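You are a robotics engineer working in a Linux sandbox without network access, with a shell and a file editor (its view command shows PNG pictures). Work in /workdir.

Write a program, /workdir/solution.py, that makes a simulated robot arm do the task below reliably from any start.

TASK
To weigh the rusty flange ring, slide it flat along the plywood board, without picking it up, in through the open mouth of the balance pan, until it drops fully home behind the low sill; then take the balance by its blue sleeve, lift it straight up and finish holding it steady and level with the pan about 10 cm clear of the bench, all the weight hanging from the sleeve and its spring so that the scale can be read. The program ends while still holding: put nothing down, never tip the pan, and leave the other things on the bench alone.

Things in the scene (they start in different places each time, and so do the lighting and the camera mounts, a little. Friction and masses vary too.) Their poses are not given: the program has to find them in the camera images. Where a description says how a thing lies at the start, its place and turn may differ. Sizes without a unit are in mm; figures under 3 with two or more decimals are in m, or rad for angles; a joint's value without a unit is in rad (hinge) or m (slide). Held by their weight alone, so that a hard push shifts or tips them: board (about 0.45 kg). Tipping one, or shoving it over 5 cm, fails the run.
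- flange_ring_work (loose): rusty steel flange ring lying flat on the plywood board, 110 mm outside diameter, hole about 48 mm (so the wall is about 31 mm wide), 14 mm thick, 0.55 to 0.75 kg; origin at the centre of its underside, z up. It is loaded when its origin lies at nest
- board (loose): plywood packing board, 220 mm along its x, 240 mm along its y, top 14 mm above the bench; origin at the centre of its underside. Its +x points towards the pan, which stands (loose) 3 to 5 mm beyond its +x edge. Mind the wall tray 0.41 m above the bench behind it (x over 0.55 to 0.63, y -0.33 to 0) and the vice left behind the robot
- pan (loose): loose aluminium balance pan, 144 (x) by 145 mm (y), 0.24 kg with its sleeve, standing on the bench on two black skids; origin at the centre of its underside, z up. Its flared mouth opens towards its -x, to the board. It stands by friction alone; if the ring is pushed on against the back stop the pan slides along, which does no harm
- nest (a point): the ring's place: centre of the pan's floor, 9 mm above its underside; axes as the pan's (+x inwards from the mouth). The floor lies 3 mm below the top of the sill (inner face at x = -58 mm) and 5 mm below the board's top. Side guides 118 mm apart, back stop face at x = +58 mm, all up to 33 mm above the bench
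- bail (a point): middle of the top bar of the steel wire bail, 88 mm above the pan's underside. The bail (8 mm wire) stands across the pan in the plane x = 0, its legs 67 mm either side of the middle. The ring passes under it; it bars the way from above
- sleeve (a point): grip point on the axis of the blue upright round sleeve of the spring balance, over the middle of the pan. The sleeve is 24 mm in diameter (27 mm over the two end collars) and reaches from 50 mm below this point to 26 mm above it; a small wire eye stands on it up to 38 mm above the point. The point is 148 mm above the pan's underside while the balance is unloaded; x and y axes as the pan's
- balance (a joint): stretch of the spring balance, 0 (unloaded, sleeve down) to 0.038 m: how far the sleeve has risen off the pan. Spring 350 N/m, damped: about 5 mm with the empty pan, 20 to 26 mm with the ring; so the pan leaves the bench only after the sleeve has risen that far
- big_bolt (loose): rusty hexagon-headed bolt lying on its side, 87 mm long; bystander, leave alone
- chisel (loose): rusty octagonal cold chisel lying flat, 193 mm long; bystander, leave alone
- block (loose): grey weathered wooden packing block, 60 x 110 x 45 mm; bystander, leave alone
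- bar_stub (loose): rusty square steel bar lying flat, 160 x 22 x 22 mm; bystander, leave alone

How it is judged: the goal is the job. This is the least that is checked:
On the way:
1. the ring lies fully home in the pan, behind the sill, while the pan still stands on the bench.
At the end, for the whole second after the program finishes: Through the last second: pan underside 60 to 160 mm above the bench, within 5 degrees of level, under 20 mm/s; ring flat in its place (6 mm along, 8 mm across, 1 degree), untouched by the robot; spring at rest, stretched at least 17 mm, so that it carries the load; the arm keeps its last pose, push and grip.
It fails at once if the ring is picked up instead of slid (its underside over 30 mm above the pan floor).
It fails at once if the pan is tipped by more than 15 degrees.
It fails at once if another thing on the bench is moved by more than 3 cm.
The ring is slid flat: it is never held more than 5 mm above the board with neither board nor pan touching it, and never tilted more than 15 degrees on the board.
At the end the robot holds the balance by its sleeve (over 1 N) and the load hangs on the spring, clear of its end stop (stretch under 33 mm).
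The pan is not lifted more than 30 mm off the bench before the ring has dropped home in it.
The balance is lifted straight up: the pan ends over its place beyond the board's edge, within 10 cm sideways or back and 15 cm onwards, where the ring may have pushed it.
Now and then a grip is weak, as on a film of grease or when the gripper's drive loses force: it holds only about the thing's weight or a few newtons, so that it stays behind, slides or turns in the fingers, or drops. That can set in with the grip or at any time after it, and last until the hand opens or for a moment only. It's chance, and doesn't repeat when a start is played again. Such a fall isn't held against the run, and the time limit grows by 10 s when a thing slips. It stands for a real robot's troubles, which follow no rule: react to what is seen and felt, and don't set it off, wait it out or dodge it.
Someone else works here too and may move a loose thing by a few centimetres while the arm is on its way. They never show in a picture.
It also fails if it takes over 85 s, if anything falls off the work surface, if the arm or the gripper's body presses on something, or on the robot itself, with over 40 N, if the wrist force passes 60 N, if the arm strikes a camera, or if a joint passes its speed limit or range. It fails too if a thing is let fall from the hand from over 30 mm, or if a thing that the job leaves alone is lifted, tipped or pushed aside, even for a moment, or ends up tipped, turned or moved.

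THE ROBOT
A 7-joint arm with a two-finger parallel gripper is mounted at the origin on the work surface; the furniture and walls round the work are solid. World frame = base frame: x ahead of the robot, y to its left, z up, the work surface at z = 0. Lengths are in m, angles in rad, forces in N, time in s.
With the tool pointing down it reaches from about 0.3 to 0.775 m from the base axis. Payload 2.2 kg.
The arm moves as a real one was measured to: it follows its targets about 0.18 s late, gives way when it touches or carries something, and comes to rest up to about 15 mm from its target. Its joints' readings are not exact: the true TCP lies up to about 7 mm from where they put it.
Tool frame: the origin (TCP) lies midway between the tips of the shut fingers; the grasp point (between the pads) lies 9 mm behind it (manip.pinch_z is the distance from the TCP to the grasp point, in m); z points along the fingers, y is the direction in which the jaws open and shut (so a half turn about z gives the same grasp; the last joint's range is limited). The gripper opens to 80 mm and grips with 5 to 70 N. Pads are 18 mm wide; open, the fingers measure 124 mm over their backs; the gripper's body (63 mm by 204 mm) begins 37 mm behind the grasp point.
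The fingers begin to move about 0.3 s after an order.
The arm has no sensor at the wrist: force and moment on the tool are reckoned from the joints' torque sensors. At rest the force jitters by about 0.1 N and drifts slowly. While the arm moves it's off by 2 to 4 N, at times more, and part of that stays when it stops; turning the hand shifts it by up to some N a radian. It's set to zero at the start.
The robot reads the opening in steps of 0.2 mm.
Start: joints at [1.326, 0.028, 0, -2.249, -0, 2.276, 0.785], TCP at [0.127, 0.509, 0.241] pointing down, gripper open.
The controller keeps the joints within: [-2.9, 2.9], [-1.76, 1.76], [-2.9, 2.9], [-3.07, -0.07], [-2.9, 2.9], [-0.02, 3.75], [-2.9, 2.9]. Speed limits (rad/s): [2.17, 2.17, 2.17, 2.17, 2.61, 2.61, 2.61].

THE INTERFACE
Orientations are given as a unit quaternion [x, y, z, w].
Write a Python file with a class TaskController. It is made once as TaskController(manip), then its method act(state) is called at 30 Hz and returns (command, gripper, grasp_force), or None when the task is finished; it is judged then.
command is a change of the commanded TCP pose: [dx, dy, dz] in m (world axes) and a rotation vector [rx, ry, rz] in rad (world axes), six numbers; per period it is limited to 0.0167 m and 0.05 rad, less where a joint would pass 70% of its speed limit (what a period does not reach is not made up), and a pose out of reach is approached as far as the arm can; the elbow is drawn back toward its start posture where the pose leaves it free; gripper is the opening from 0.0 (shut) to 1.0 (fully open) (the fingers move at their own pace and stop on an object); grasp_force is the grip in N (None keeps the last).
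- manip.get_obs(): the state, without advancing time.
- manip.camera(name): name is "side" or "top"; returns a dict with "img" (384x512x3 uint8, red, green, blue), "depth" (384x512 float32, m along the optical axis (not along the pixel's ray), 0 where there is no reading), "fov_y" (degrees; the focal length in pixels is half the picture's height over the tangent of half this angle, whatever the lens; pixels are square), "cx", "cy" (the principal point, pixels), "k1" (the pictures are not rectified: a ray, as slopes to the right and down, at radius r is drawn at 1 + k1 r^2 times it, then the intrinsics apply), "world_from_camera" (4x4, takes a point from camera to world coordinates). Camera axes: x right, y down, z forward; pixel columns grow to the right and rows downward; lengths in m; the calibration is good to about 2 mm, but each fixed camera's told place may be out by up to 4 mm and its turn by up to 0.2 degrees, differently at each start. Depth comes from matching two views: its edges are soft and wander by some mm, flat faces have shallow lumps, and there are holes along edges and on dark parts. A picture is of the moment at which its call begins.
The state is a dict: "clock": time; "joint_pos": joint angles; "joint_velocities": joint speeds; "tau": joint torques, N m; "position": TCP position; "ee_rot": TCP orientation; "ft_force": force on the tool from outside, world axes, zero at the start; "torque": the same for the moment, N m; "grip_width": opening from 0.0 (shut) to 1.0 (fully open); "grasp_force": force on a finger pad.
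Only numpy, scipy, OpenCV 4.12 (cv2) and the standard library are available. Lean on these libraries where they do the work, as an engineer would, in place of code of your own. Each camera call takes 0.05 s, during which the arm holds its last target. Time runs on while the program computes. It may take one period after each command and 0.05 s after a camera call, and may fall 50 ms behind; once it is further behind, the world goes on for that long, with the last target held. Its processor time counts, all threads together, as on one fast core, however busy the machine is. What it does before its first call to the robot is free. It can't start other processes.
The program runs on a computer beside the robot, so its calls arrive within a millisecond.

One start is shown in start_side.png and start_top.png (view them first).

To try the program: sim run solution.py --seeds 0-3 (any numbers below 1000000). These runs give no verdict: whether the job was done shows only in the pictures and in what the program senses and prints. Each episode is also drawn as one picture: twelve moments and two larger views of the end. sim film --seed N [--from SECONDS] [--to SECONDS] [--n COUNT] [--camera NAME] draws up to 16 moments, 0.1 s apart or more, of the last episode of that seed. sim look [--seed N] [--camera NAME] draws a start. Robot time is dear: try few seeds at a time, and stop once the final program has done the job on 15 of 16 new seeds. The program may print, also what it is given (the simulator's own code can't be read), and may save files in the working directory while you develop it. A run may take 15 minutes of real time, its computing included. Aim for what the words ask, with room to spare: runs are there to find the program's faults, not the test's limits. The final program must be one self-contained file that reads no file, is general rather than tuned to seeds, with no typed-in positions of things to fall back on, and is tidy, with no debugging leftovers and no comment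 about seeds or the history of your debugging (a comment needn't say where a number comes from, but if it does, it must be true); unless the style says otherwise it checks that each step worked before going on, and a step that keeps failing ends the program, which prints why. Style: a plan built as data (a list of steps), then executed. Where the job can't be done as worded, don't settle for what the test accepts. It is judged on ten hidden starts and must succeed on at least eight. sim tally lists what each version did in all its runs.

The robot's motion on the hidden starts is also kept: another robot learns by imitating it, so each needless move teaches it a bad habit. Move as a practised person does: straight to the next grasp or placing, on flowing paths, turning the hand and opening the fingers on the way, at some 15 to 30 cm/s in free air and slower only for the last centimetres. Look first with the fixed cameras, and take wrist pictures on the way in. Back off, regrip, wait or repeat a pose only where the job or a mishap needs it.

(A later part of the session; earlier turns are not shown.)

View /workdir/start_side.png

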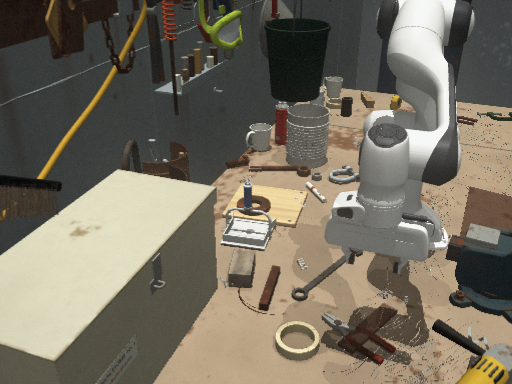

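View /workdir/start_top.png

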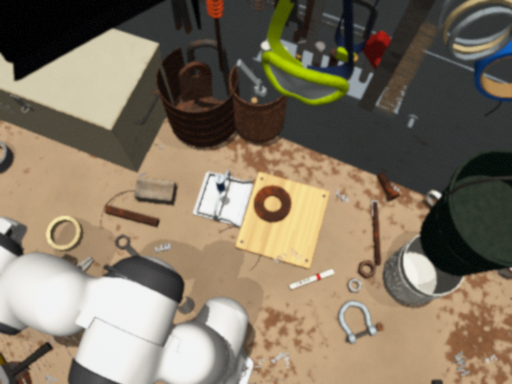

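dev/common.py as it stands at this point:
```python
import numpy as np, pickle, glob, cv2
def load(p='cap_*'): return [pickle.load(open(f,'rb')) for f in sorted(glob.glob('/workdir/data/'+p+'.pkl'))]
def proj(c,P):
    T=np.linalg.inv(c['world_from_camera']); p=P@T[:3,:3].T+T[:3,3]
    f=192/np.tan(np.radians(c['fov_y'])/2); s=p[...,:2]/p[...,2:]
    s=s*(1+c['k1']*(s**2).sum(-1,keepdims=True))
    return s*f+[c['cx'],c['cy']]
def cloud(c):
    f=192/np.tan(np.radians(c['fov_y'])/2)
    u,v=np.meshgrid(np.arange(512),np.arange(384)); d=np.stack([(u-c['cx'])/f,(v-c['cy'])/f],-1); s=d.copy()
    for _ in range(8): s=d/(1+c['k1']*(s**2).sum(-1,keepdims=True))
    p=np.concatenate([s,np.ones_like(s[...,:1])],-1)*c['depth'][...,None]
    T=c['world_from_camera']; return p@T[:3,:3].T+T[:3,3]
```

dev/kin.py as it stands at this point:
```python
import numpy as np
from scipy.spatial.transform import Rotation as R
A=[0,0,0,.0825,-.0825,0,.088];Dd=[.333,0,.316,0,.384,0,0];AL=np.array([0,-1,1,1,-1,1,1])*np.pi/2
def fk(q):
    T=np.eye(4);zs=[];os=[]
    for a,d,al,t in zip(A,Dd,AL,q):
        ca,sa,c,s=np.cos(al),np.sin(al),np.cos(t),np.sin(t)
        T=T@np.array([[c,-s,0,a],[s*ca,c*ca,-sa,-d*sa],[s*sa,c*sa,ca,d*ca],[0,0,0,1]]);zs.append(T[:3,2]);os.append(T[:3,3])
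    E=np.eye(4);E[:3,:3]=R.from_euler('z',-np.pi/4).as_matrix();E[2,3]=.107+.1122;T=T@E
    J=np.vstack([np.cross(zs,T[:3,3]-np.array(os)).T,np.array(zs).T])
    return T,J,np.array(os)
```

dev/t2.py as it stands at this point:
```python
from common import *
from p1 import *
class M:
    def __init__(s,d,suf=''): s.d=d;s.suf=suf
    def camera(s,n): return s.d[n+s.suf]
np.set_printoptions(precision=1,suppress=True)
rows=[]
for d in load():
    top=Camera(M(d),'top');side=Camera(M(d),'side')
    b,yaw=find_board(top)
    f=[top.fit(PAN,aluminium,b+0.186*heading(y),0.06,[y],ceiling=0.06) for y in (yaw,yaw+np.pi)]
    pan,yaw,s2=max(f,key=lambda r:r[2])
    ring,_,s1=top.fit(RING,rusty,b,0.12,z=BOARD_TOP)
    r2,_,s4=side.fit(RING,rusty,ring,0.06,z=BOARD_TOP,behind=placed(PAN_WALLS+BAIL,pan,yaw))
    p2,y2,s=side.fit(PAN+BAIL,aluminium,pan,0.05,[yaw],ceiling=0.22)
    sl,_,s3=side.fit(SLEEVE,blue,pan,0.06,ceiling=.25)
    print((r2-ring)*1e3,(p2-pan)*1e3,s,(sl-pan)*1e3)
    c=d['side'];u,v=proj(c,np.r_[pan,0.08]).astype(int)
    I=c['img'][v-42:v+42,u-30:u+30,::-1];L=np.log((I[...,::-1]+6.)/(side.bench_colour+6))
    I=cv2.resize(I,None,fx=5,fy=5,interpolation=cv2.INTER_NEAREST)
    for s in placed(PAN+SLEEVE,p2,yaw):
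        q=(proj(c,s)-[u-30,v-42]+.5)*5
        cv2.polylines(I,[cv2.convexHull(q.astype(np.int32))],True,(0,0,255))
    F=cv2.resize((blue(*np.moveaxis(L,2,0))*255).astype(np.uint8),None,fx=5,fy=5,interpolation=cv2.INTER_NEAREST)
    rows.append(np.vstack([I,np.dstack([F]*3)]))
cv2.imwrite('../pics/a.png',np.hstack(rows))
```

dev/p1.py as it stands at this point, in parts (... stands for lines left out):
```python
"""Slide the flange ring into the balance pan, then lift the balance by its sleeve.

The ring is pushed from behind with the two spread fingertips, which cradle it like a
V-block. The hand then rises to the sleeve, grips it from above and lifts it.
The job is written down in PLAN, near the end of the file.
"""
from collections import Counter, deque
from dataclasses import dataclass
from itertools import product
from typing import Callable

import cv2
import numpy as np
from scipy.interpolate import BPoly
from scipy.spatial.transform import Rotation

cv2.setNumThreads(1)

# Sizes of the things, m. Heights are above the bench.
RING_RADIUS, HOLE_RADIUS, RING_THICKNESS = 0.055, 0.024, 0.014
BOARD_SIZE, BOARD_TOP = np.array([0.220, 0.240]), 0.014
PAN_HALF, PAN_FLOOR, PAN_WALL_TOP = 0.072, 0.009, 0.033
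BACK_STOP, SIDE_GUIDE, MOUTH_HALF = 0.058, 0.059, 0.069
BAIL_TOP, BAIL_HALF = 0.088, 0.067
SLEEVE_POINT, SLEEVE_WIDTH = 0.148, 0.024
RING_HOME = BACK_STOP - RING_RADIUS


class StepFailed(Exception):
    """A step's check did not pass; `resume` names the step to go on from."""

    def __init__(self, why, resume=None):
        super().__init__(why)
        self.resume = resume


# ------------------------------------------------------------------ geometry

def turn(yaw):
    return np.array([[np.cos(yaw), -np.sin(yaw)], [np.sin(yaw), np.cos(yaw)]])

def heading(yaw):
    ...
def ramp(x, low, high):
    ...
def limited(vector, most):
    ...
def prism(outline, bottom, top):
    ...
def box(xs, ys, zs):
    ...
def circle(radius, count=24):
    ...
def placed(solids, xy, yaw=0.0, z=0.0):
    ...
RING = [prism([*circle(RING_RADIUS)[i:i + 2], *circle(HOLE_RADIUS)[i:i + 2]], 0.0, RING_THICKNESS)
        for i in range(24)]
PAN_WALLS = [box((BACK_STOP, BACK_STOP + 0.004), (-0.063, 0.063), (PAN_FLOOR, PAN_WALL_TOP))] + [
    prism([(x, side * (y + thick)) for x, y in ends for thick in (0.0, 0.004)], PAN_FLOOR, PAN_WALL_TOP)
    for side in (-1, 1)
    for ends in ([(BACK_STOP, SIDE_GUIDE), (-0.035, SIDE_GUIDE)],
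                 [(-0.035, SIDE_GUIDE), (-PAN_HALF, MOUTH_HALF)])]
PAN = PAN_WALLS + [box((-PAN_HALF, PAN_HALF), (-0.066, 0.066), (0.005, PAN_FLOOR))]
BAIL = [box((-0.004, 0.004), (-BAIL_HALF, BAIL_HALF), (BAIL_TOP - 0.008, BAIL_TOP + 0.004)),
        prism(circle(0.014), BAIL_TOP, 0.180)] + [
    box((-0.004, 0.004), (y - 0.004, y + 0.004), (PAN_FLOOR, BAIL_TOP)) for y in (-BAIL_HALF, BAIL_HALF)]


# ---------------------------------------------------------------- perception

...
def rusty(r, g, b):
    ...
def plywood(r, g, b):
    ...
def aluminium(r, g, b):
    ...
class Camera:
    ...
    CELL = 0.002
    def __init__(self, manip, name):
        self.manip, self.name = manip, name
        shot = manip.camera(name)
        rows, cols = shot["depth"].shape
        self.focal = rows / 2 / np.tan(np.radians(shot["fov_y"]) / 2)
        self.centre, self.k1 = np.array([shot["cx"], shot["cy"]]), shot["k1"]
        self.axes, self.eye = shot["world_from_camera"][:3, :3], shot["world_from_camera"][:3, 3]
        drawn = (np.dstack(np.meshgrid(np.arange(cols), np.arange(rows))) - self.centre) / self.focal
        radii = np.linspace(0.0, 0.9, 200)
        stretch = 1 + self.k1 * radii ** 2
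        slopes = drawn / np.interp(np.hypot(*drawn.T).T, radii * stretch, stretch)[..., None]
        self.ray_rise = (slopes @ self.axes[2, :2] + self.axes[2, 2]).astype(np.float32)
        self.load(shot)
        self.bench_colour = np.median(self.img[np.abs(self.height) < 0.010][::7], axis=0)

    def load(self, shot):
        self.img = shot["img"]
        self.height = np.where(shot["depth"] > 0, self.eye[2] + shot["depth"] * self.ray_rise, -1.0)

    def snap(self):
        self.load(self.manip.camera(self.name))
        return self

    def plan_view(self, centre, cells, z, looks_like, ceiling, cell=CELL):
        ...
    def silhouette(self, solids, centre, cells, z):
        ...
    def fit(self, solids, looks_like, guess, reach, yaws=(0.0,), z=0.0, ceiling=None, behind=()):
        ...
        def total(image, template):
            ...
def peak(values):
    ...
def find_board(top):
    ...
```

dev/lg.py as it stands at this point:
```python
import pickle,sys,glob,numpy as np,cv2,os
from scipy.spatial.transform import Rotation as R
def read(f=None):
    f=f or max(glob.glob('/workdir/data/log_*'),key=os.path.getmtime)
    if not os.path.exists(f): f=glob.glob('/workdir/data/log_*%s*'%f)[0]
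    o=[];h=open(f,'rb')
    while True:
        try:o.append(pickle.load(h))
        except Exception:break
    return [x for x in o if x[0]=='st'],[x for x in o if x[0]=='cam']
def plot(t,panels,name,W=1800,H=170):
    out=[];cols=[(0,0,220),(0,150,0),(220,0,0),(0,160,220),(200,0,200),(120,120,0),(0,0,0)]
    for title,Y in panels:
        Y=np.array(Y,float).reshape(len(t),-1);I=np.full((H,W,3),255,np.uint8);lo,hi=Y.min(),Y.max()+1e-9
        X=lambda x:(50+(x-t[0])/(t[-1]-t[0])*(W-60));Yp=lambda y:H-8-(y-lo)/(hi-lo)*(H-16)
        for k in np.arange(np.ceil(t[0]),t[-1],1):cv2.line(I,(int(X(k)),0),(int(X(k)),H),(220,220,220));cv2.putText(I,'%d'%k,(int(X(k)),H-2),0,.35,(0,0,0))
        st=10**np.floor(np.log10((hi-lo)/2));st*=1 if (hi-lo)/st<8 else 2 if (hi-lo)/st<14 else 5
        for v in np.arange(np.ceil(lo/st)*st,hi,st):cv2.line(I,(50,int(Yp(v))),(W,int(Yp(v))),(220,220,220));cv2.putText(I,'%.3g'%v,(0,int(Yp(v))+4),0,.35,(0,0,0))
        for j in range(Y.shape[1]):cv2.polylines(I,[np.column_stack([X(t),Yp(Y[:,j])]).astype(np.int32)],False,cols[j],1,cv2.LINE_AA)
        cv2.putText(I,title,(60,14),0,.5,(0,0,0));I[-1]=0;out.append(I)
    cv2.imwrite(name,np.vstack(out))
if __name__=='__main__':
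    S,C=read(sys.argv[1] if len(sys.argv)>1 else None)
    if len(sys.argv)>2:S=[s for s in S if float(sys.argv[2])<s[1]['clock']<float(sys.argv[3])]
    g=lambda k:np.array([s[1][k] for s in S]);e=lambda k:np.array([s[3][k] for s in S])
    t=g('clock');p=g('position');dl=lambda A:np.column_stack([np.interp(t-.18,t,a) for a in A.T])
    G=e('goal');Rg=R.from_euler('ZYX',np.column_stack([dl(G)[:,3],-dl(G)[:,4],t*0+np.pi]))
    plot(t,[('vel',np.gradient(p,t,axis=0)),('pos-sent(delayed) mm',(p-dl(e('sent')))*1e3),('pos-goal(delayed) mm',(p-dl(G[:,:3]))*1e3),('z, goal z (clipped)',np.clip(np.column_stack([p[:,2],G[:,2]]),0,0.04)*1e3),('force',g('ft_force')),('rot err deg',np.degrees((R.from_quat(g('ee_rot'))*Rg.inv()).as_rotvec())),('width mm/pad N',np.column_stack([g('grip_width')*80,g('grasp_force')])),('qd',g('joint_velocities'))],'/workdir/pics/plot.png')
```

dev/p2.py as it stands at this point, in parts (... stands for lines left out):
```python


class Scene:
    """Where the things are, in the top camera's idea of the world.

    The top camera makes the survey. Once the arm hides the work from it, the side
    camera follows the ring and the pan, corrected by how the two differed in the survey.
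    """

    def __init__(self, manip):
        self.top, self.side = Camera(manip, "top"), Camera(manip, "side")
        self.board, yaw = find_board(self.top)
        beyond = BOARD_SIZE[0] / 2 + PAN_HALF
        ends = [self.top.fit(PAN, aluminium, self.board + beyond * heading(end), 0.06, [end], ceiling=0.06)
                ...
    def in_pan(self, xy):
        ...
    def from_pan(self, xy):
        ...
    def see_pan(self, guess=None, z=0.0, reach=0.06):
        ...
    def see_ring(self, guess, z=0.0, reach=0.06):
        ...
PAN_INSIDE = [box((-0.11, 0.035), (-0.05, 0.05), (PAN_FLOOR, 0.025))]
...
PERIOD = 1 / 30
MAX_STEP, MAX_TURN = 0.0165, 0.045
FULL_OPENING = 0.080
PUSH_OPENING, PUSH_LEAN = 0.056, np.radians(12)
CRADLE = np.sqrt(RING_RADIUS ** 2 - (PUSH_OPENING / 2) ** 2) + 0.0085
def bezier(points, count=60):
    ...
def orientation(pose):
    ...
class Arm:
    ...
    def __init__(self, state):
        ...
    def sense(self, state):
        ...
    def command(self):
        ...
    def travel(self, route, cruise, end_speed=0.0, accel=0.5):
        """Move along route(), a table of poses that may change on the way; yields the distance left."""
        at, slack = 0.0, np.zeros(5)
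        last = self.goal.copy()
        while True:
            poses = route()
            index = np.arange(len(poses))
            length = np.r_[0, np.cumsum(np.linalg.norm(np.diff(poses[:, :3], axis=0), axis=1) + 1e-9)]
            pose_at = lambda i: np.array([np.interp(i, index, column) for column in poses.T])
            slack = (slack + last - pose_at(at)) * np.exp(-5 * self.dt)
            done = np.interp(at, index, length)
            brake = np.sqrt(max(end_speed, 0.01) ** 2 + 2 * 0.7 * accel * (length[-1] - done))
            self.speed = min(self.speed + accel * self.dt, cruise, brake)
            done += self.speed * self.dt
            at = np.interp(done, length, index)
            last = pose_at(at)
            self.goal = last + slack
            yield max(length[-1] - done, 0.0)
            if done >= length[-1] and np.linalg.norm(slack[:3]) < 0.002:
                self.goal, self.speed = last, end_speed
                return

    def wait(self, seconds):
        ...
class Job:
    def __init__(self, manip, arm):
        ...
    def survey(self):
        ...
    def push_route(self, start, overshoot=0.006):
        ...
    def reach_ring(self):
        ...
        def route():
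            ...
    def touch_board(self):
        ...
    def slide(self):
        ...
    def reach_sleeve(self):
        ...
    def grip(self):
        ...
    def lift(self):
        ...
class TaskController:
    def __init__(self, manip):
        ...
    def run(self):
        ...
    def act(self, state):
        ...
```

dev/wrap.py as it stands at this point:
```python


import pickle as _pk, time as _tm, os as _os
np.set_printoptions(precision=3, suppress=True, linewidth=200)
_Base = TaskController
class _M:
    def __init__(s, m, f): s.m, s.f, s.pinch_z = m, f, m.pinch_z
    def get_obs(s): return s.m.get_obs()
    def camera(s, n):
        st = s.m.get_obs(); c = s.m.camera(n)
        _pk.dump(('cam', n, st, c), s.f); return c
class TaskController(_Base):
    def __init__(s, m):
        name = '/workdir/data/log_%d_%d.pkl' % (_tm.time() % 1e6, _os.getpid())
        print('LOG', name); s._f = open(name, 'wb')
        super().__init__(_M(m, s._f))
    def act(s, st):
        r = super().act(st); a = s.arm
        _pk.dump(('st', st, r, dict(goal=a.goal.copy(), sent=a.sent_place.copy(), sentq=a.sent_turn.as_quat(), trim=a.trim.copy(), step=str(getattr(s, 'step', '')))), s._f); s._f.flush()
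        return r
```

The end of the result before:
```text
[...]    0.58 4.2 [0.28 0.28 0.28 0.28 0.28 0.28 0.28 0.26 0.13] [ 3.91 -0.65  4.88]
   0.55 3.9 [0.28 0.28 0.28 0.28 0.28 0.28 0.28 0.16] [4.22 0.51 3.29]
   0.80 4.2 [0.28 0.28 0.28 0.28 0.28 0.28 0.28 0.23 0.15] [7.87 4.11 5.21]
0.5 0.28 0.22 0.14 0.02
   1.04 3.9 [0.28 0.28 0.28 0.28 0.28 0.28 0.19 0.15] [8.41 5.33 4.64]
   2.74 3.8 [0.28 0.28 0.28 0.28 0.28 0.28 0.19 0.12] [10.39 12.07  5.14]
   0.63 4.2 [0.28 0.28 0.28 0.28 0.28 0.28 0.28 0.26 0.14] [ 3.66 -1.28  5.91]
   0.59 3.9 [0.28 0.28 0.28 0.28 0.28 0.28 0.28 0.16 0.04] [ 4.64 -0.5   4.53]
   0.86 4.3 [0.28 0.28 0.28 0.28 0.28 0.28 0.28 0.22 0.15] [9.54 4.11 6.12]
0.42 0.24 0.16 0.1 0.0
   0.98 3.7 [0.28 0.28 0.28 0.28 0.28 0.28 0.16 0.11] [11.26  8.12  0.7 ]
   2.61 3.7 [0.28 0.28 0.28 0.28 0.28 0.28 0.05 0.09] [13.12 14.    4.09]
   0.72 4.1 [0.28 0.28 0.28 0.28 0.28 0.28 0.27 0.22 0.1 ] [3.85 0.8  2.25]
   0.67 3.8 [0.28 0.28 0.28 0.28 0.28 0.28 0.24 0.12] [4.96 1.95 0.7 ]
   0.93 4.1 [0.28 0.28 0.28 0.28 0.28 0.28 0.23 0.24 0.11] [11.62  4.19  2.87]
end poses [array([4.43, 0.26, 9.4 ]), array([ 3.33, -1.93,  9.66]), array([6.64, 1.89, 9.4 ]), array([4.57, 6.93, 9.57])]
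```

```bash
cd /workdir/dev; cat > a4.py <<'E'
from common import *
from scipy.spatial import cKDTree
D=load();P=np.concatenate([cloud(d[n])[d[n]['depth']>0] for d in D for n in('top','side')]);C=np.concatenate([d[n]['img'][d[n]['depth']>0] for d in D for n in('top','side')])
m=(P[:,0]>.35)&(P[:,0]<.7)&(P[:,1]>-.4)&(P[:,1]<.2);P,C=P[m],C[m]
ims=[]
for lo,hi in[(.35,.45),(.45,.5),(.5,.53),(.53,.56),(.56,.6),(.6,.7)]:
    I=np.full((350,600,3),255,np.uint8);m=(P[:,2]>lo)&(P[:,2]<hi)
    for x in np.arange(.4,.7,.05):cv2.line(I,(0,int((.7-x)*1e3)),(600,int((.7-x)*1e3)),(200,200,200));cv2.putText(I,'%.2f'%x,(0,int((.7-x)*1e3)),0,.4,0)
    for y in np.arange(-.3,.2,.1):cv2.line(I,(int((.2-y)*1e3),0),(int((.2-y)*1e3),350),(200,200,200));cv2.putText(I,'%.1f'%y,(int((.2-y)*1e3),345),0,.4,0)
    I[((.7-P[m,0])*1e3).astype(int),((.2-P[m,1])*1e3).astype(int)]=C[m,::-1];cv2.putText(I,'z %.2f-%.2f'%(lo,hi),(40,320),0,.6,0);ims.append(I)
cv2.imwrite('../pics/a.png',np.vstack([np.hstack(ims[:3]),np.hstack(ims[3:])]))
E
python3 a4.py
```

View /workdir/pics/a.png

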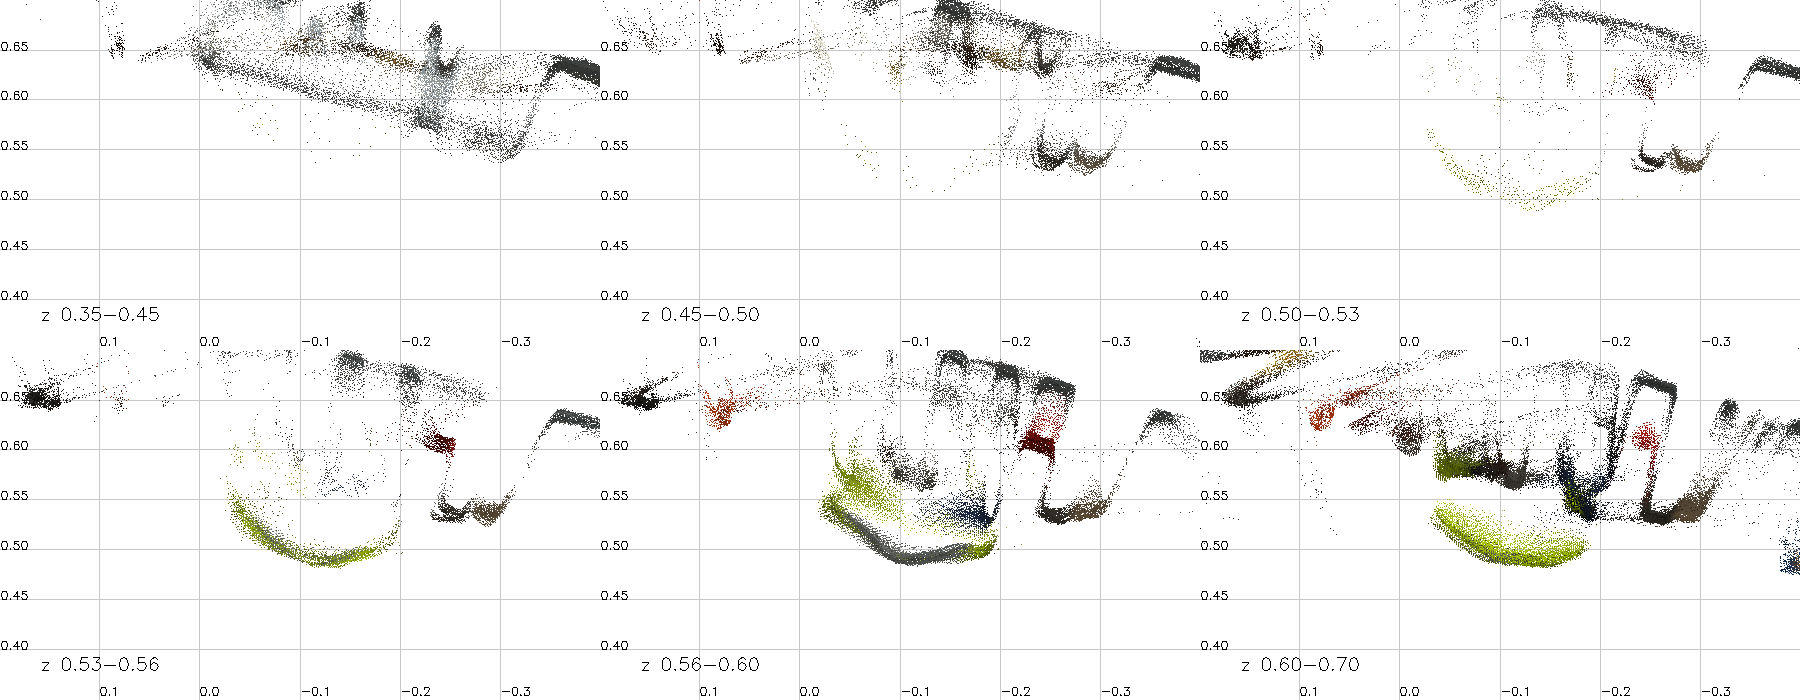

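```bash
cd /workdir/dev; python3 - <<'E'
s=open('p1.py').read()
s=s.replace('''    """A step's check did not pass; `resume` names the step to go on from."""

    def __init__(self, why, resume=None):
        super().__init__(why)
        self.resume = resume
''','''    """A step's check did not pass."""
''')
s=s.replace('''BAIL = [box''','''PAN_INSIDE = [box((-0.110, 0.035), (-0.050, 0.050), (PAN_FLOOR, 0.025))]  # room for the ring and fingers
BAIL = [box''')
s=s.replace('''        self.ray_rise = (slopes @ self.axes[2, :2] + self.axes[2, 2]).astype(np.float32)
''','''        self.rays = (slopes @ self.axes[:, :2].T + self.axes[:, 2]).astype(np.float32)
''')
s=s.replace('''        self.img = shot["img"]
        self.height = np.where(shot["depth"] > 0, self.eye[2] + shot["depth"] * self.ray_rise, -1.0)

    def snap(self):
        self.load(self.manip.camera(self.name))
        return self
''','''        self.img, self.depth = shot["img"], shot["depth"]
        self.height = np.where(self.depth > 0, self.eye[2] + self.depth * self.rays[..., 2], -1.0)

    def snap(self):
        self.load(self.manip.camera(self.name))

    def points_between(self, low, high):
        chosen = (low < self.height) & (self.height < high)
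        return self.eye + self.rays[chosen] * self.depth[chosen, None]
''')
s=s.replace("from scipy.spatial.transform","from scipy.spatial.distance import cdist\nfrom scipy.spatial.transform")
open('p1.py','w').write(s)
E
cat > p2.py <<'E'


class Scene:
    """Where the things are, in the top camera's idea of the world.

    The top camera makes the survey. The arm then hides the work from it, so the side
    camera follows the ring and the pan, corrected by how the two differed in the survey.
    """

    SEEN = 0.6  # least score of a fit that is believed

    def __init__(self, manip):
        top, self.side = Camera(manip, "top"), Camera(manip, "side")
        board, axis = find_board(top)
        beyond = BOARD_SIZE[0] / 2 + PAN_HALF
        pan, yaw, _ = max((top.fit(PAN, aluminium, board + beyond * heading(end), 0.05, [end], ceiling=0.06)
                           for end in (axis, axis + np.pi)), key=lambda found: found[2])
        self.pan, yaw, pan_score = top.fit(PAN, aluminium, pan, 0.012, yaw + np.radians([-6, -3, 0, 3, 6]),
                                           ceiling=0.06)
        self.yaw = yaw % (2 * np.pi)
        self.ring, _, ring_score = top.fit(RING, rusty, board, 0.12, z=BOARD_TOP)
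        if min(pan_score, ring_score) < self.SEEN:
            raise StepFailed("the top camera does not show both the ring and the pan")
        self.overhead = top.points_between(0.35, 0.70)
        self.pan_bias = self.ring_bias = np.zeros(2)
        self.pan_bias = self.see_pan()[0] - self.pan
        self.ring_bias = self.see_ring(self.ring) - self.ring

    def in_pan(self, xy):
        return (xy - self.pan) @ turn(self.yaw)

    def from_pan(self, xy):
        return self.pan + xy @ turn(self.yaw).T

    def see_pan(self, z=0.0, turns=(0.0,)):
        """Place and yaw of the pan in the latest side picture, taking it to stand at height z."""
        guess = self.pan + self.pan_bias
        xy, yaw, score = self.side.fit(PAN, aluminium, guess, 0.06, self.yaw + np.array(turns), z, z + 0.06,
                                       placed(PAN_INSIDE, guess, self.yaw, z))
        DBG("pan", self.in_pan(xy - self.pan_bias) * 1e3, np.degrees(yaw - self.yaw), score)
        if score < self.SEEN:
            raise StepFailed("the pan is not to be seen where it should be")
        return xy - self.pan_bias, yaw

    def see_ring(self, guess, z=0.0, reach=0.07):
        """Place of the ring in the latest side picture, with the pan at height z."""
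        rests_at = np.interp(self.in_pan(guess)[0], [-PAN_HALF, 0.0], [BOARD_TOP, PAN_FLOOR])
        xy, _, score = self.side.fit(RING, rusty, guess + self.ring_bias, reach, z=z + rests_at,
                                     behind=placed(PAN_WALLS + BAIL, self.pan + self.pan_bias, self.yaw, z))
        DBG("ring", self.in_pan(xy - self.ring_bias) * 1e3, score)
        if score < self.SEEN:
            raise StepFailed("the ring is not to be seen where it should be")
        return xy - self.ring_bias

    def update(self, ring_guess=None, ignore=0.0):
        """Look again; shifts smaller than `ignore` are taken for noise."""
        self.side.snap()
        pan, _ = self.see_pan()
        if np.linalg.norm(pan - self.pan) > 0.015:
            self.pan = pan
            pan, self.yaw = self.see_pan(turns=np.radians([-14, -7, 0, 7, 14]))
            self.pan = pan
        elif np.linalg.norm(pan - self.pan) > ignore:
            self.pan = pan
        ring = self.see_ring(self.ring if ring_guess is None else ring_guess)
        if np.linalg.norm(ring - self.ring) > ignore:
            self.ring = ring

    def ring_is_home(self):
        along, across = self.in_pan(self.ring)
        return -0.003 < along < 0.015 and abs(across) < 0.012


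# -------------------------------------------------------------------- motion
# A pose is (x, y, z, yaw, lean): the TCP, the heading square to the jaws, and how far
# the hand leans back from that heading.

PERIOD = 1 / 30
MAX_STEP, MAX_TURN = 0.0165, 0.045
FULL_OPENING = 0.080
JOINT_SPEEDS = 0.7 * np.array([2.17] * 4 + [2.61] * 3)  # where the robot starts to clip commands
LINKS = [(0.0, 0.333, 0), (0.0, 0.0, -1), (0.0, 0.316, 1), (0.0825, 0.0, 1),
         (-0.0825, 0.384, -1), (0.0, 0.0, 1), (0.088, 0.0, 1)]  # modified DH: a, d, alpha in quarter turns
TOOL_LENGTH = 0.219


def bezier(points, count=60):
    return BPoly(np.array(points, float)[:, None], [0, 1])(np.linspace(0, 1, count))


def raised(pose, height):
    return pose + [0, 0, height, 0, 0]


def orientation(pose):
    return Rotation.from_euler("ZYX", [pose[3], -pose[4], np.pi])


def jacobian(joints):
    frame, origin, axes, origins = np.eye(3), np.zeros(3), [], []
    for (a, d, alpha), angle in zip(LINKS, joints):
        origin = origin + a * frame[:, 0]
        frame = frame @ Rotation.from_euler("XZ", [alpha * np.pi / 2, angle]).as_matrix()
        origin = origin + d * frame[:, 2]
        axes.append(frame[:, 2])
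        origins.append(origin)
    return np.hstack([np.cross(axes, origin + TOOL_LENGTH * frame[:, 2] - origins), axes]).T


class Arm:
    """Follows the pose `goal`, trimming out what the soft, sticky joints leave over."""

    DELAY, EASE = 3, 0.13  # the arm's response: periods of dead time, then a time constant

    def __init__(self, state):
        self.sense(state)
        self.sent_place, self.sent_turn = self.place, self.turn
        self.goal = np.array([*self.place, self.turn.as_euler("ZYX")[0], 0.0])
        self.due = self.goal.copy()  # where the arm ought to be by now
        self.in_transit = deque([self.goal.copy()] * self.DELAY, maxlen=self.DELAY)
        self.trim, self.trimming = np.zeros(6), np.ones(6)
        self.speed, self.opening, self.grip = 0.0, FULL_OPENING, 40.0
        self.commanded_at = self.clock

    def sense(self, state):
        self.clock = state["clock"]
        self.place, self.turn = np.array(state["position"]), Rotation.from_quat(state["ee_rot"])
        self.joints_soon = np.array(state["joint_pos"]) + 0.25 * np.array(state["joint_velocities"])
        self.force = np.array(state["ft_force"])
        self.width, self.pad_force = state["grip_width"] * FULL_OPENING, state["grasp_force"]

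    def command(self):
        for _ in range(max(1, round((self.clock - self.commanded_at) / PERIOD - 0.01))):
            self.due += (self.in_transit[0] - self.due) * (1 - np.exp(-PERIOD / self.EASE))
            self.in_transit.append(self.in_transit[-1])
        self.in_transit[-1], self.commanded_at = self.goal.copy(), self.clock
        error = self.trimming * np.r_[self.due[:3] - self.place,
                                      (orientation(self.due) * self.turn.inv()).as_rotvec()]
        self.trim += 3.0 * PERIOD * error / (1 + (self.speed / 0.2) ** 2)
        self.trim = np.r_[limited(self.trim[:3], 0.06), limited(self.trim[3:], 0.2)]
        extra = self.trim + 0.5 * error
        step = limited(self.goal[:3] + extra[:3] - self.sent_place, MAX_STEP)
        wanted = Rotation.from_rotvec(extra[3:]) * orientation(self.goal)
        twist = limited((wanted * self.sent_turn.inv()).as_rotvec(), MAX_TURN)
        self.sent_place, self.sent_turn = self.sent_place + step, Rotation.from_rotvec(twist) * self.sent_turn
        return np.r_[step, twist], self.opening / FULL_OPENING, self.grip

    def stop_here(self):
        """Give up the rest of a move and stay where the arm is."""
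        self.goal[:3] = self.due[:3] = self.place
        self.in_transit.extend([self.goal.copy()] * self.DELAY)
        self.speed, self.trimming = 0.0, np.ones(6)

    def speed_limit(self, here, ahead):
        """The speed from one pose towards another that leaves the joints some reserve."""
        twist = np.r_[ahead[:3] - here[:3], (orientation(ahead) * orientation(here).inv()).as_rotvec()]
        seconds = np.max(np.abs(np.linalg.pinv(jacobian(self.joints_soon)) @ twist) / JOINT_SPEEDS)
        return max(0.6 * np.linalg.norm(twist[:3]) / max(seconds, 1e-9), 0.02)

    def travel(self, route, cruise, end_speed=0.0, accel=0.5, brake=0.3):
        """Move along route(), a table of poses that may change on the way; yields the distance left."""
        at, last, slack = 0.0, self.goal.copy(), np.zeros(5)
        while True:
            poses = route()
            index = np.arange(len(poses))
            length = np.r_[0, np.cumsum(np.linalg.norm(np.diff(poses[:, :3], axis=0), axis=1) + 1e-9)]
            pose_at = make_interp_spline(index, poses, k=1)
            slack += last - pose_at(at)
            slack -= limited(slack * 5 * PERIOD, 0.006) if np.any(slack) else 0.0
            done = np.interp(at, index, length)
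            self.speed = min(self.speed + accel * PERIOD,
                             cruise / (1 + (np.linalg.norm(slack[:3]) / 0.02) ** 2),
                             np.sqrt(max(end_speed, 0.015) ** 2 + 2 * brake * (length[-1] - done)),
                             self.speed_limit(pose_at(at), pose_at(at + 0.5)))
            done = min(done + self.speed * PERIOD, length[-1])
            at = np.interp(done, length, index)
            last = pose_at(at)
            self.goal = last + slack
            yield length[-1] - done
            if done == length[-1] and np.linalg.norm(slack[:3]) < 0.002:
                self.goal, self.speed = last, end_speed
                return

    def until(self, condition, seconds):
        """Hold the goal until the condition is met; returns whether it was, in time."""
        deadline = self.clock + seconds
        while not condition():
            if self.clock > deadline:
                return False
            yield
        return True

    def off_goal(self):
        return np.linalg.norm(self.goal[:3] - self.place)

    def guard(self, most):
        if np.linalg.norm(self.force) > most:
            raise StepFailed(f"the hand met {np.linalg.norm(self.force):.0f} N")


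# ------------------------------------------------------------------- the job

PUSH_OPENING, PUSH_LEAN = 0.056, np.radians(10)  # the lean keeps the wrist clear of the sleeve
CRADLE = np.sqrt(RING_RADIUS ** 2 - (PUSH_OPENING / 2) ** 2) + 0.0085  # TCP to the centre of the cradled ring
TIP_DIP = 0.0015      # how far the leaning fingertips reach below the TCP
RUN_UP = 0.020        # gap behind the ring where the fingers come down
OVERPUSH = 0.006      # how far the push goes on once the ring should be at the back stop
GRIP_ABOVE = 0.010    # grasp point over the sleeve's grip point, so that the palm clears the eye
LIFT, STRETCH = 0.100, 0.023


class Job:
    """The steps of the job: generators that yield once a period and raise StepFailed."""

    def __init__(self, manip, arm):
        self.manip, self.arm, self.scene = manip, arm, None
        self.offset = np.zeros(2)  # the arm's readings minus the camera's, for the same spot
        self.board_z = BOARD_TOP + TIP_DIP  # the arm's reading with the fingertips on the board
        self.board_felt = False
        self.grip_pose = None
        self.grip_width = SLEEVE_WIDTH

    # Which steps are still needed.

    def unsurveyed(self):
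        return self.scene is None

    def ring_is_out(self):
        return not self.scene.ring_is_home()

    def always(self):
        return True

    # Routes.

    def push_route(self, ring):
        """Hand poses that take a ring from `ring` round to the pan's axis and along it, home."""
        scene = self.scene
        x, y = scene.in_pan(ring)
        if x < -PAN_HALF - 0.02:
            for bend in np.arange(max(-0.10, x + 0.01), x - 0.04, -0.005):
                path = bezier([(x, y), (bend, 0.0), (max(bend, x) + 0.05, 0.0)], 40)
                gap = np.hypot(path[:, 0] + PAN_HALF, np.abs(path[:, 1]) - MOUTH_HALF) - RING_RADIUS
                if gap.min() >= min(0.010, gap[0] - 0.001):
                    break
        else:
            path = np.linspace((min(x, 0.0) - 0.002, y), (min(x, 0.0), y), 40)
        path = np.vstack([path[0] + limited((path[0] - path[1]) * 1e6, RUN_UP), path,
                          np.linspace(path[-1], (RING_HOME + OVERPUSH, 0.0), 20)[1:]])
        slope = np.arctan2(*np.gradient(path, axis=0).T[::-1])
        yaw = scene.yaw + slope - np.clip(0.6 * slope, -0.3, 0.3)
        tcp = scene.from_pan(path) - CRADLE * np.column_stack([np.cos(yaw), np.sin(yaw)]) + self.offset
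        return np.column_stack([tcp, np.full_like(yaw, self.board_z + 0.001), yaw, np.full_like(yaw, PUSH_LEAN)])

    def cradled(self):
        """Where a ring lying against both fingers is, in the arm's readings."""
        forward = self.arm.turn.apply([1, 0, 0])[:2]
        return self.arm.place[:2] + CRADLE * forward / np.linalg.norm(forward)

    def sleeve_pose(self, lean):
        height = SLEEVE_POINT + GRIP_ABOVE + self.board_z - BOARD_TOP - TIP_DIP
        pose = np.array([*(self.scene.pan + self.offset), height, self.scene.yaw, lean])
        pose[:3] += orientation(pose).apply([0, 0, self.manip.pinch_z])
        return pose

    def clear_lean(self):
        """The least lean at the sleeve that keeps the wrist from what hangs overhead."""
        points = self.scene.overhead
        points = points[np.linalg.norm(points[:, :2] - self.scene.pan, axis=1) < 0.25]
        for lean in np.radians([0, -8, -16, -24]):
            pose = raised(self.sleeve_pose(lean), LIFT + STRETCH)
            wrist = pose[:3] - orientation(pose).apply([[0, 0, z] for z in (0.15, 0.19, 0.23, 0.27)])
            if np.sum(cdist(wrist, points).min(axis=0) < 0.07) < 10:
                break
        return lean

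    # Steps.

    def survey(self):
        self.scene = Scene(self.manip)
        DBG("survey", self.scene.pan, np.degrees(self.scene.yaw), self.scene.in_pan(self.scene.ring) * 1e3)
        yield

    def reach_behind_ring(self):
        arm, scene = self.arm, self.scene
        start = arm.goal.copy()
        arm.opening = PUSH_OPENING

        def route():
            end = raised(self.push_route(scene.ring)[0], 0.009)
            middle = (start + end) / 2
            middle[:2] *= 0.97 * (np.hypot(*start[:2]) + np.hypot(*end[:2])) / 2 / np.hypot(*middle[:2])
            middle[2:] = start[2], *end[3:]
            drop = start[2] - end[2]
            return bezier([start, middle, raised(end, 0.85 * drop), raised(end, 0.5 * drop), end])

        looks = [0.30, 0.14, 0.06, 0.02]
        for left in arm.travel(route, 0.28, end_speed=0.03, brake=0.22):
            arm.guard(20)
            if looks and left < looks[0]:
                looks = [distance for distance in looks if distance < left]
                scene.update(ignore=0.006)
            yield

    def feel_for_board(self):
        arm = self.arm
        if self.board_felt:
            return
        felt = deque([arm.force[2]], maxlen=10)
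        while arm.pad_force < 0.5 and arm.force[2] < np.median(felt) + 4.5:
            if arm.goal[2] < -0.020:
                raise StepFailed("no surface under the fingers")
            felt.append(arm.force[2])
            arm.goal[2] -= 0.03 * PERIOD
            yield
        DBG("touch", arm.place, arm.goal, arm.force, arm.pad_force)
        if arm.place[2] > self.board_z + 0.008:
            raise StepFailed("the fingers came down on something")
        on_bench = arm.place[2] < self.board_z - 0.008
        self.board_z, self.board_felt = arm.place[2] + on_bench * BOARD_TOP, True
        arm.stop_here()
        if on_bench:
            arm.goal[2] = self.board_z + 0.004
            yield from arm.until(lambda: arm.place[2] > self.board_z + 0.002, 1.5)

    def slide_ring_home(self):
        arm, scene = self.arm, self.scene
        start, next_look = scene.ring, 0.0
        for _ in arm.travel(lambda: self.push_route(start), 0.08, accel=0.25, brake=0.08):
            arm.guard(25)
            expected = self.cradled() - self.offset
            under_way = scene.in_pan(expected)[0] > scene.in_pan(start)[0] and np.linalg.norm(expected - start) > 0.015
            if under_way and scene.in_pan(expected)[0] < -0.06 and arm.clock > next_look:
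                next_look = arm.clock + 0.35
                scene.side.snap()
                scene.ring = scene.see_ring(expected, reach=0.04)
                DBG("offset", (self.cradled() - scene.ring) @ turn(scene.yaw) * 1e3)
                if np.linalg.norm(self.cradled() - scene.ring) > 0.022:
                    raise StepFailed("the ring has left the fingers")
                self.offset += 0.7 * (expected - scene.ring)
            yield
        yield from arm.until(lambda: arm.off_goal() < 0.003, 0.8)
        before = scene.pan
        scene.update(self.cradled() - self.offset)
        DBG("home: pan moved", -scene.in_pan(before) * 1e3, "ring", scene.in_pan(scene.ring) * 1e3, "hand", scene.in_pan(self.cradled() - self.offset) * 1e3)
        if not scene.ring_is_home():
            raise StepFailed("the ring has not dropped home")

    def reach_sleeve(self):
        arm, scene = self.arm, self.scene
        start, lean = arm.goal.copy(), self.clear_lean()
        DBG("lean", np.degrees(lean))

        def route():
            end = self.sleeve_pose(lean)
            over = raised(end, 0.012 - 0.06 * lean)
            if start[2] > end[2] - 0.03:
                return bezier([start, over, end])
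            back = start + [*(-0.02 * heading(scene.yaw)), 0.02, 0, 0]
            high = np.array([*back[:2], over[2] + 0.01, *start[3:]])
            return bezier([start, back, high, high, over, end])

        looked = False
        for left in arm.travel(route, 0.22, brake=0.2):
            arm.guard(20)
            if left < 0.07 and not looked:
                looked = True
                scene.update(ignore=0.005)
                if not scene.ring_is_home():
                    raise StepFailed("the ring is out of its place")
            yield
        if not (yield from arm.until(lambda: arm.off_goal() < 0.006, 1.5)):
            raise StepFailed("the hand did not get to the sleeve")
        self.grip_pose = arm.goal.copy()

    def grip_sleeve(self):
        arm = self.arm
        arm.opening = 0.0
        yield from arm.until(lambda: arm.width < 0.035, 1.5)
        DBG("closing", (arm.place - arm.goal[:3]) * 1e3)
        firm = yield from arm.until(lambda: arm.pad_force > 0.7 * arm.grip, 0.7)
        DBG("grip", arm.width, arm.pad_force, arm.force)
        if not firm or abs(arm.width - SLEEVE_WIDTH) > 0.004:
            raise StepFailed(f"no firm grip on the sleeve ({arm.width * 1000:.0f} mm, {arm.pad_force:.0f} N)")
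        self.grip_width = arm.width

    def check_grip(self):
        arm = self.arm
        if arm.pad_force < 0.4 * arm.grip or abs(arm.width - self.grip_width) > 0.002:
            raise StepFailed(f"the grip is giving way ({arm.width * 1000:.0f} mm, {arm.pad_force:.0f} N)")

    def lift(self):
        arm = self.arm
        line = bezier([self.grip_pose, raised(self.grip_pose, LIFT + STRETCH)])
        for _ in arm.travel(lambda: line, 0.15, accel=0.3, brake=0.2):
            self.check_grip()
            arm.guard(30)
            yield

    def hold_steady(self):
        arm, scene = self.arm, self.scene
        track, deadline = deque(maxlen=12), arm.clock + 3.0
        while len(track) < track.maxlen or np.linalg.norm(np.ptp(track, axis=0)) > 0.001:
            self.check_grip()
            if arm.clock > deadline:
                raise StepFailed("the arm does not come to rest")
            if arm.off_goal() < 0.005:
                arm.trimming[:] = 0.0
            track.append(arm.place)
            yield
        scene.side.snap()
        DBG("held", arm.width, arm.pad_force, arm.force, (arm.place - arm.goal[:3]) * 1e3)
        pan, _ = scene.see_pan(LIFT)
        ring = scene.see_ring(scene.pan, LIFT)
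        yield
        self.check_grip()

    # Ways out of a mishap.

    def look_again(self):
        yield from self.arm.until(lambda: False, 0.3)

    def back_off(self):
        arm, scene = self.arm, self.scene
        arm.stop_here()
        start = arm.goal.copy()
        back = start + [*(-0.025 * heading(start[3])), 0.01, 0, 0]
        curve = bezier([start, back, raised(back, 0.05)])
        yield from arm.travel(lambda: curve, 0.15)
        scene.update()

    def let_go(self):
        raise StepFailed("todo")
        yield


@dataclass(frozen=True)
class Step:
    name: str
    do: Callable
    needed: Callable
    recover: Callable


PLAN = [
    Step("survey the bench", Job.survey, Job.unsurveyed, Job.look_again),
    Step("reach behind the ring", Job.reach_behind_ring, Job.ring_is_out, Job.back_off),
    Step("feel for the board", Job.feel_for_board, Job.ring_is_out, Job.back_off),
    Step("slide the ring home", Job.slide_ring_home, Job.ring_is_out, Job.back_off),
    Step("reach for the sleeve", Job.reach_sleeve, Job.always, Job.let_go),
    Step("grip the sleeve", Job.grip_sleeve, Job.always, Job.let_go),
    Step("lift the balance", Job.lift, Job.always, Job.let_go),
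    Step("hold it steady", Job.hold_steady, Job.always, Job.let_go),
]
MAX_TRIES = 2


class TaskController:
    """Executes PLAN. After a failed step and its recovery, it goes through what is still needed."""

    def __init__(self, manip):
        self.manip = manip
        self.arm = Arm(manip.get_obs())
        self.periods = self.execute(Job(manip, self.arm))

    def execute(self, job):
        failures, todo = Counter(), deque(PLAN)
        while todo:
            step = self.step = todo.popleft()
            try:
                if step.needed(job):
                    yield from step.do(job)
            except StepFailed as why:
                failures[step] += 1
                print(f"{self.arm.clock:.1f} s: '{step.name}' failed: {why}")
                if failures[step] == MAX_TRIES:
                    print(f"Giving up: '{step.name}' failed {MAX_TRIES} times.")
                    return
                try:
                    yield from step.recover(job)
                except StepFailed as why:
                    print(f"Giving up: no recovery from '{step.name}': {why}")
                    return
                todo = deque(PLAN)
        print(f"{self.arm.clock:.1f} s: the loaded balance hangs steady from its sleeve.")

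    def act(self, state):
        self.arm.sense(state)
        try:
            next(self.periods)
        except StopIteration:
            return None
        return self.arm.command()
E
sed -i 's/from scipy.interpolate import BPoly/from scipy.interpolate import BPoly, make_interp_spline/' p1.py
cat >> wrap.py <<'E'
    def __getattribute__(s, n):
        global _CT
        _CT = s
        return object.__getattribute__(s, n)
def DBG(*a):
    print('  %.2f' % _CT.arm.clock, *[round(float(x), 4) if isinstance(x, (float, np.floating)) else x for x in a])
E
sed -i "s/step=str(getattr(s, 'step', ''))/due=a.due.copy(), step=s.step.name/" wrap.py
cat > off.py <<'E'
# offline stand-in: joint model + stub scene
import sys,numpy as np,pickle
from kin import *
import lg
exec(open('p1.py').read()+open('p2.py').read())
np.set_printoptions(precision=3,suppress=True,linewidth=200)
DBG=lambda *a:None
p=np.load('fit.npy');q0=np.array([1.326,.027,0,-2.248,0,2.276,.785]);VL=JOINT_SPEEDS/30
KJ=np.array([200,200,200,150,60,40,20.])
class Sim:
    pinch_z=.0088
    def __init__(s): s.q=q0.copy();s.v=0*q0;s.qc=q0.copy();s.t=0;s.H=[(-1,q0),(0,q0)];s.w=1;s.g=1;s.F=np.zeros(3);s.clip=1;s.log=[]
    def get_obs(s):
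        T,J,_=fk(s.q);return dict(clock=s.t,joint_pos=s.q.copy(),joint_velocities=s.v.copy(),position=T[:3,3],ee_rot=R.from_matrix(T[:3,:3]).as_quat(),ft_force=s.F.copy(),grip_width=s.w,grasp_force=40. if s.w<=.3 else s.F[2]/2)
    def adv(s,n):
        for _ in range(n):
            s.t+=1/120;ts,qs=map(np.array,zip(*s.H[-12:]));x=np.array([np.interp(s.t-p[8],ts,c) for c in qs.T])
            T,J,_=fk(s.q);s.F=np.array([0,0,max(0,.017-T[2,3])*6000])
            e=x-s.q+J[:3].T@s.F/KJ
            s.v+=(np.sign(e)*np.maximum(np.abs(e)-p[16:23],0)/p[9:16]-s.v)*(1-np.exp(-1/120/p[23]));s.q=s.q+s.v/120
            s.w=max(.3,s.w+np.clip(s.g-s.w,-.01,.01))
    def step(s,u,g):
        T,J,_=fk(s.qc);pt=T[:3,3]+u[:3];Rt=R.from_rotvec(u[3:]).as_matrix()@T[:3,:3];Ji=np.linalg.pinv(J)
        dq=Ji@u+(np.eye(7)-Ji@J)@(p[:7]*(q0-s.qc))/30
        T,J,_=fk(s.qc+dq);dq+=np.linalg.pinv(J)@np.r_[pt-T[:3,3],R.from_matrix(Rt@T[:3,:3].T).as_rotvec()]
        r=np.max(np.abs(dq)/VL);s.peak=max(getattr(s,'peak',0),r);s.H.append((s.t-1/30+1e-6,s.qc));s.qc=s.qc+dq/max(1,r);s.H.append((s.t,s.qc));s.g=g;s.adv(4)
Real=Scene
def trial(pan,yaw,ring,save=False):
    global Scene
    m=Sim()
    class Scene(Real):
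        def __init__(s,manip):
            s.pan=np.array(pan);s.yaw=np.radians(yaw);s.ring=s.from_pan(np.array(ring));s.side=s;s.overhead=np.zeros((0,3))
        def snap(s):m.adv(6)
        def see_pan(s,*a,**k):return s.pan,s.yaw
        def see_ring(s,g,*a,**k):return g
    c=TaskController(m);L=[]
    while True:
        st=m.get_obs();r=c.act(st);a=c.arm
        L.append(('st',st,r,dict(goal=a.goal.copy(),sent=a.sent_place.copy(),due=a.due.copy(),step=c.step.name)))
        if r is None or m.t>40:break
        m.step(r[0],r[1])
    P=[l for l in L if l[3]['step'].startswith('slide')];z=np.array([l[1]['position'][2] for l in P])-.017
    e=np.array([l[1]['position']-l[3]['due'][:3] for l in P])[:,:2]@turn(np.radians(yaw))
    print('peak %.2f'%m.peak,'z',z.min()*1e3,z.max()*1e3,'F',max(l[1]['ft_force'][2] for l in P),'lat',np.abs(e).max(0)*1e3)
    if save:
        with open('/workdir/data/log_off.pkl','wb') as f:
            for l in L:pickle.dump(l,f)
    return L
if __name__=='__main__':
    trial((.48,.078),77,(-.178,-.004),True)
    trial((.455,.04),93,(-.159,.046));trial((.512,-.04),75,(-.169,-.018));trial((.46,.06),82,(-.19,-.045));trial((.44,.06),75,(-.15,.06))
E
sed -i "s/('pos-goal(delayed) mm',(p-dl(G\[:,:3\]))\*1e3)/('pos-due mm',(p-e('due')[:,:3])*1e3)/" lg.py
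OMP_NUM_THREADS=1 python3 off.py; python3 lg.py off
```

View /workdir/pics/plot.png

```text
12.7 s: the loaded balance hangs steady from its sleeve.
peak 0.66 z -1.3203345667603532 2.096448778449958 F 7.852613063202535 lat [3.934 8.329]
12.8 s: the loaded balance hangs steady from its sleeve.
peak 0.67 z -1.4344289306842533 1.2220379238735841 F 8.562907865616836 lat [5.356 5.244]
12.7 s: the loaded balance hangs steady from its sleeve.
peak 0.61 z -1.1405179125555525 1.5151807653631528 F 6.825216917111771 lat [3.971 8.993]
13.0 s: the loaded balance hangs steady from its sleeve.
peak 0.63 z -1.1556044905085967 2.388875030058732 F 7.047581633922745 lat [ 4.038 10.147]
15.8 s: the loaded balance hangs steady from its sleeve.
peak 0.88 z -1.5850985042040882 2.49702428616351 F 9.511784969180898 lat [2.867 5.056]
```

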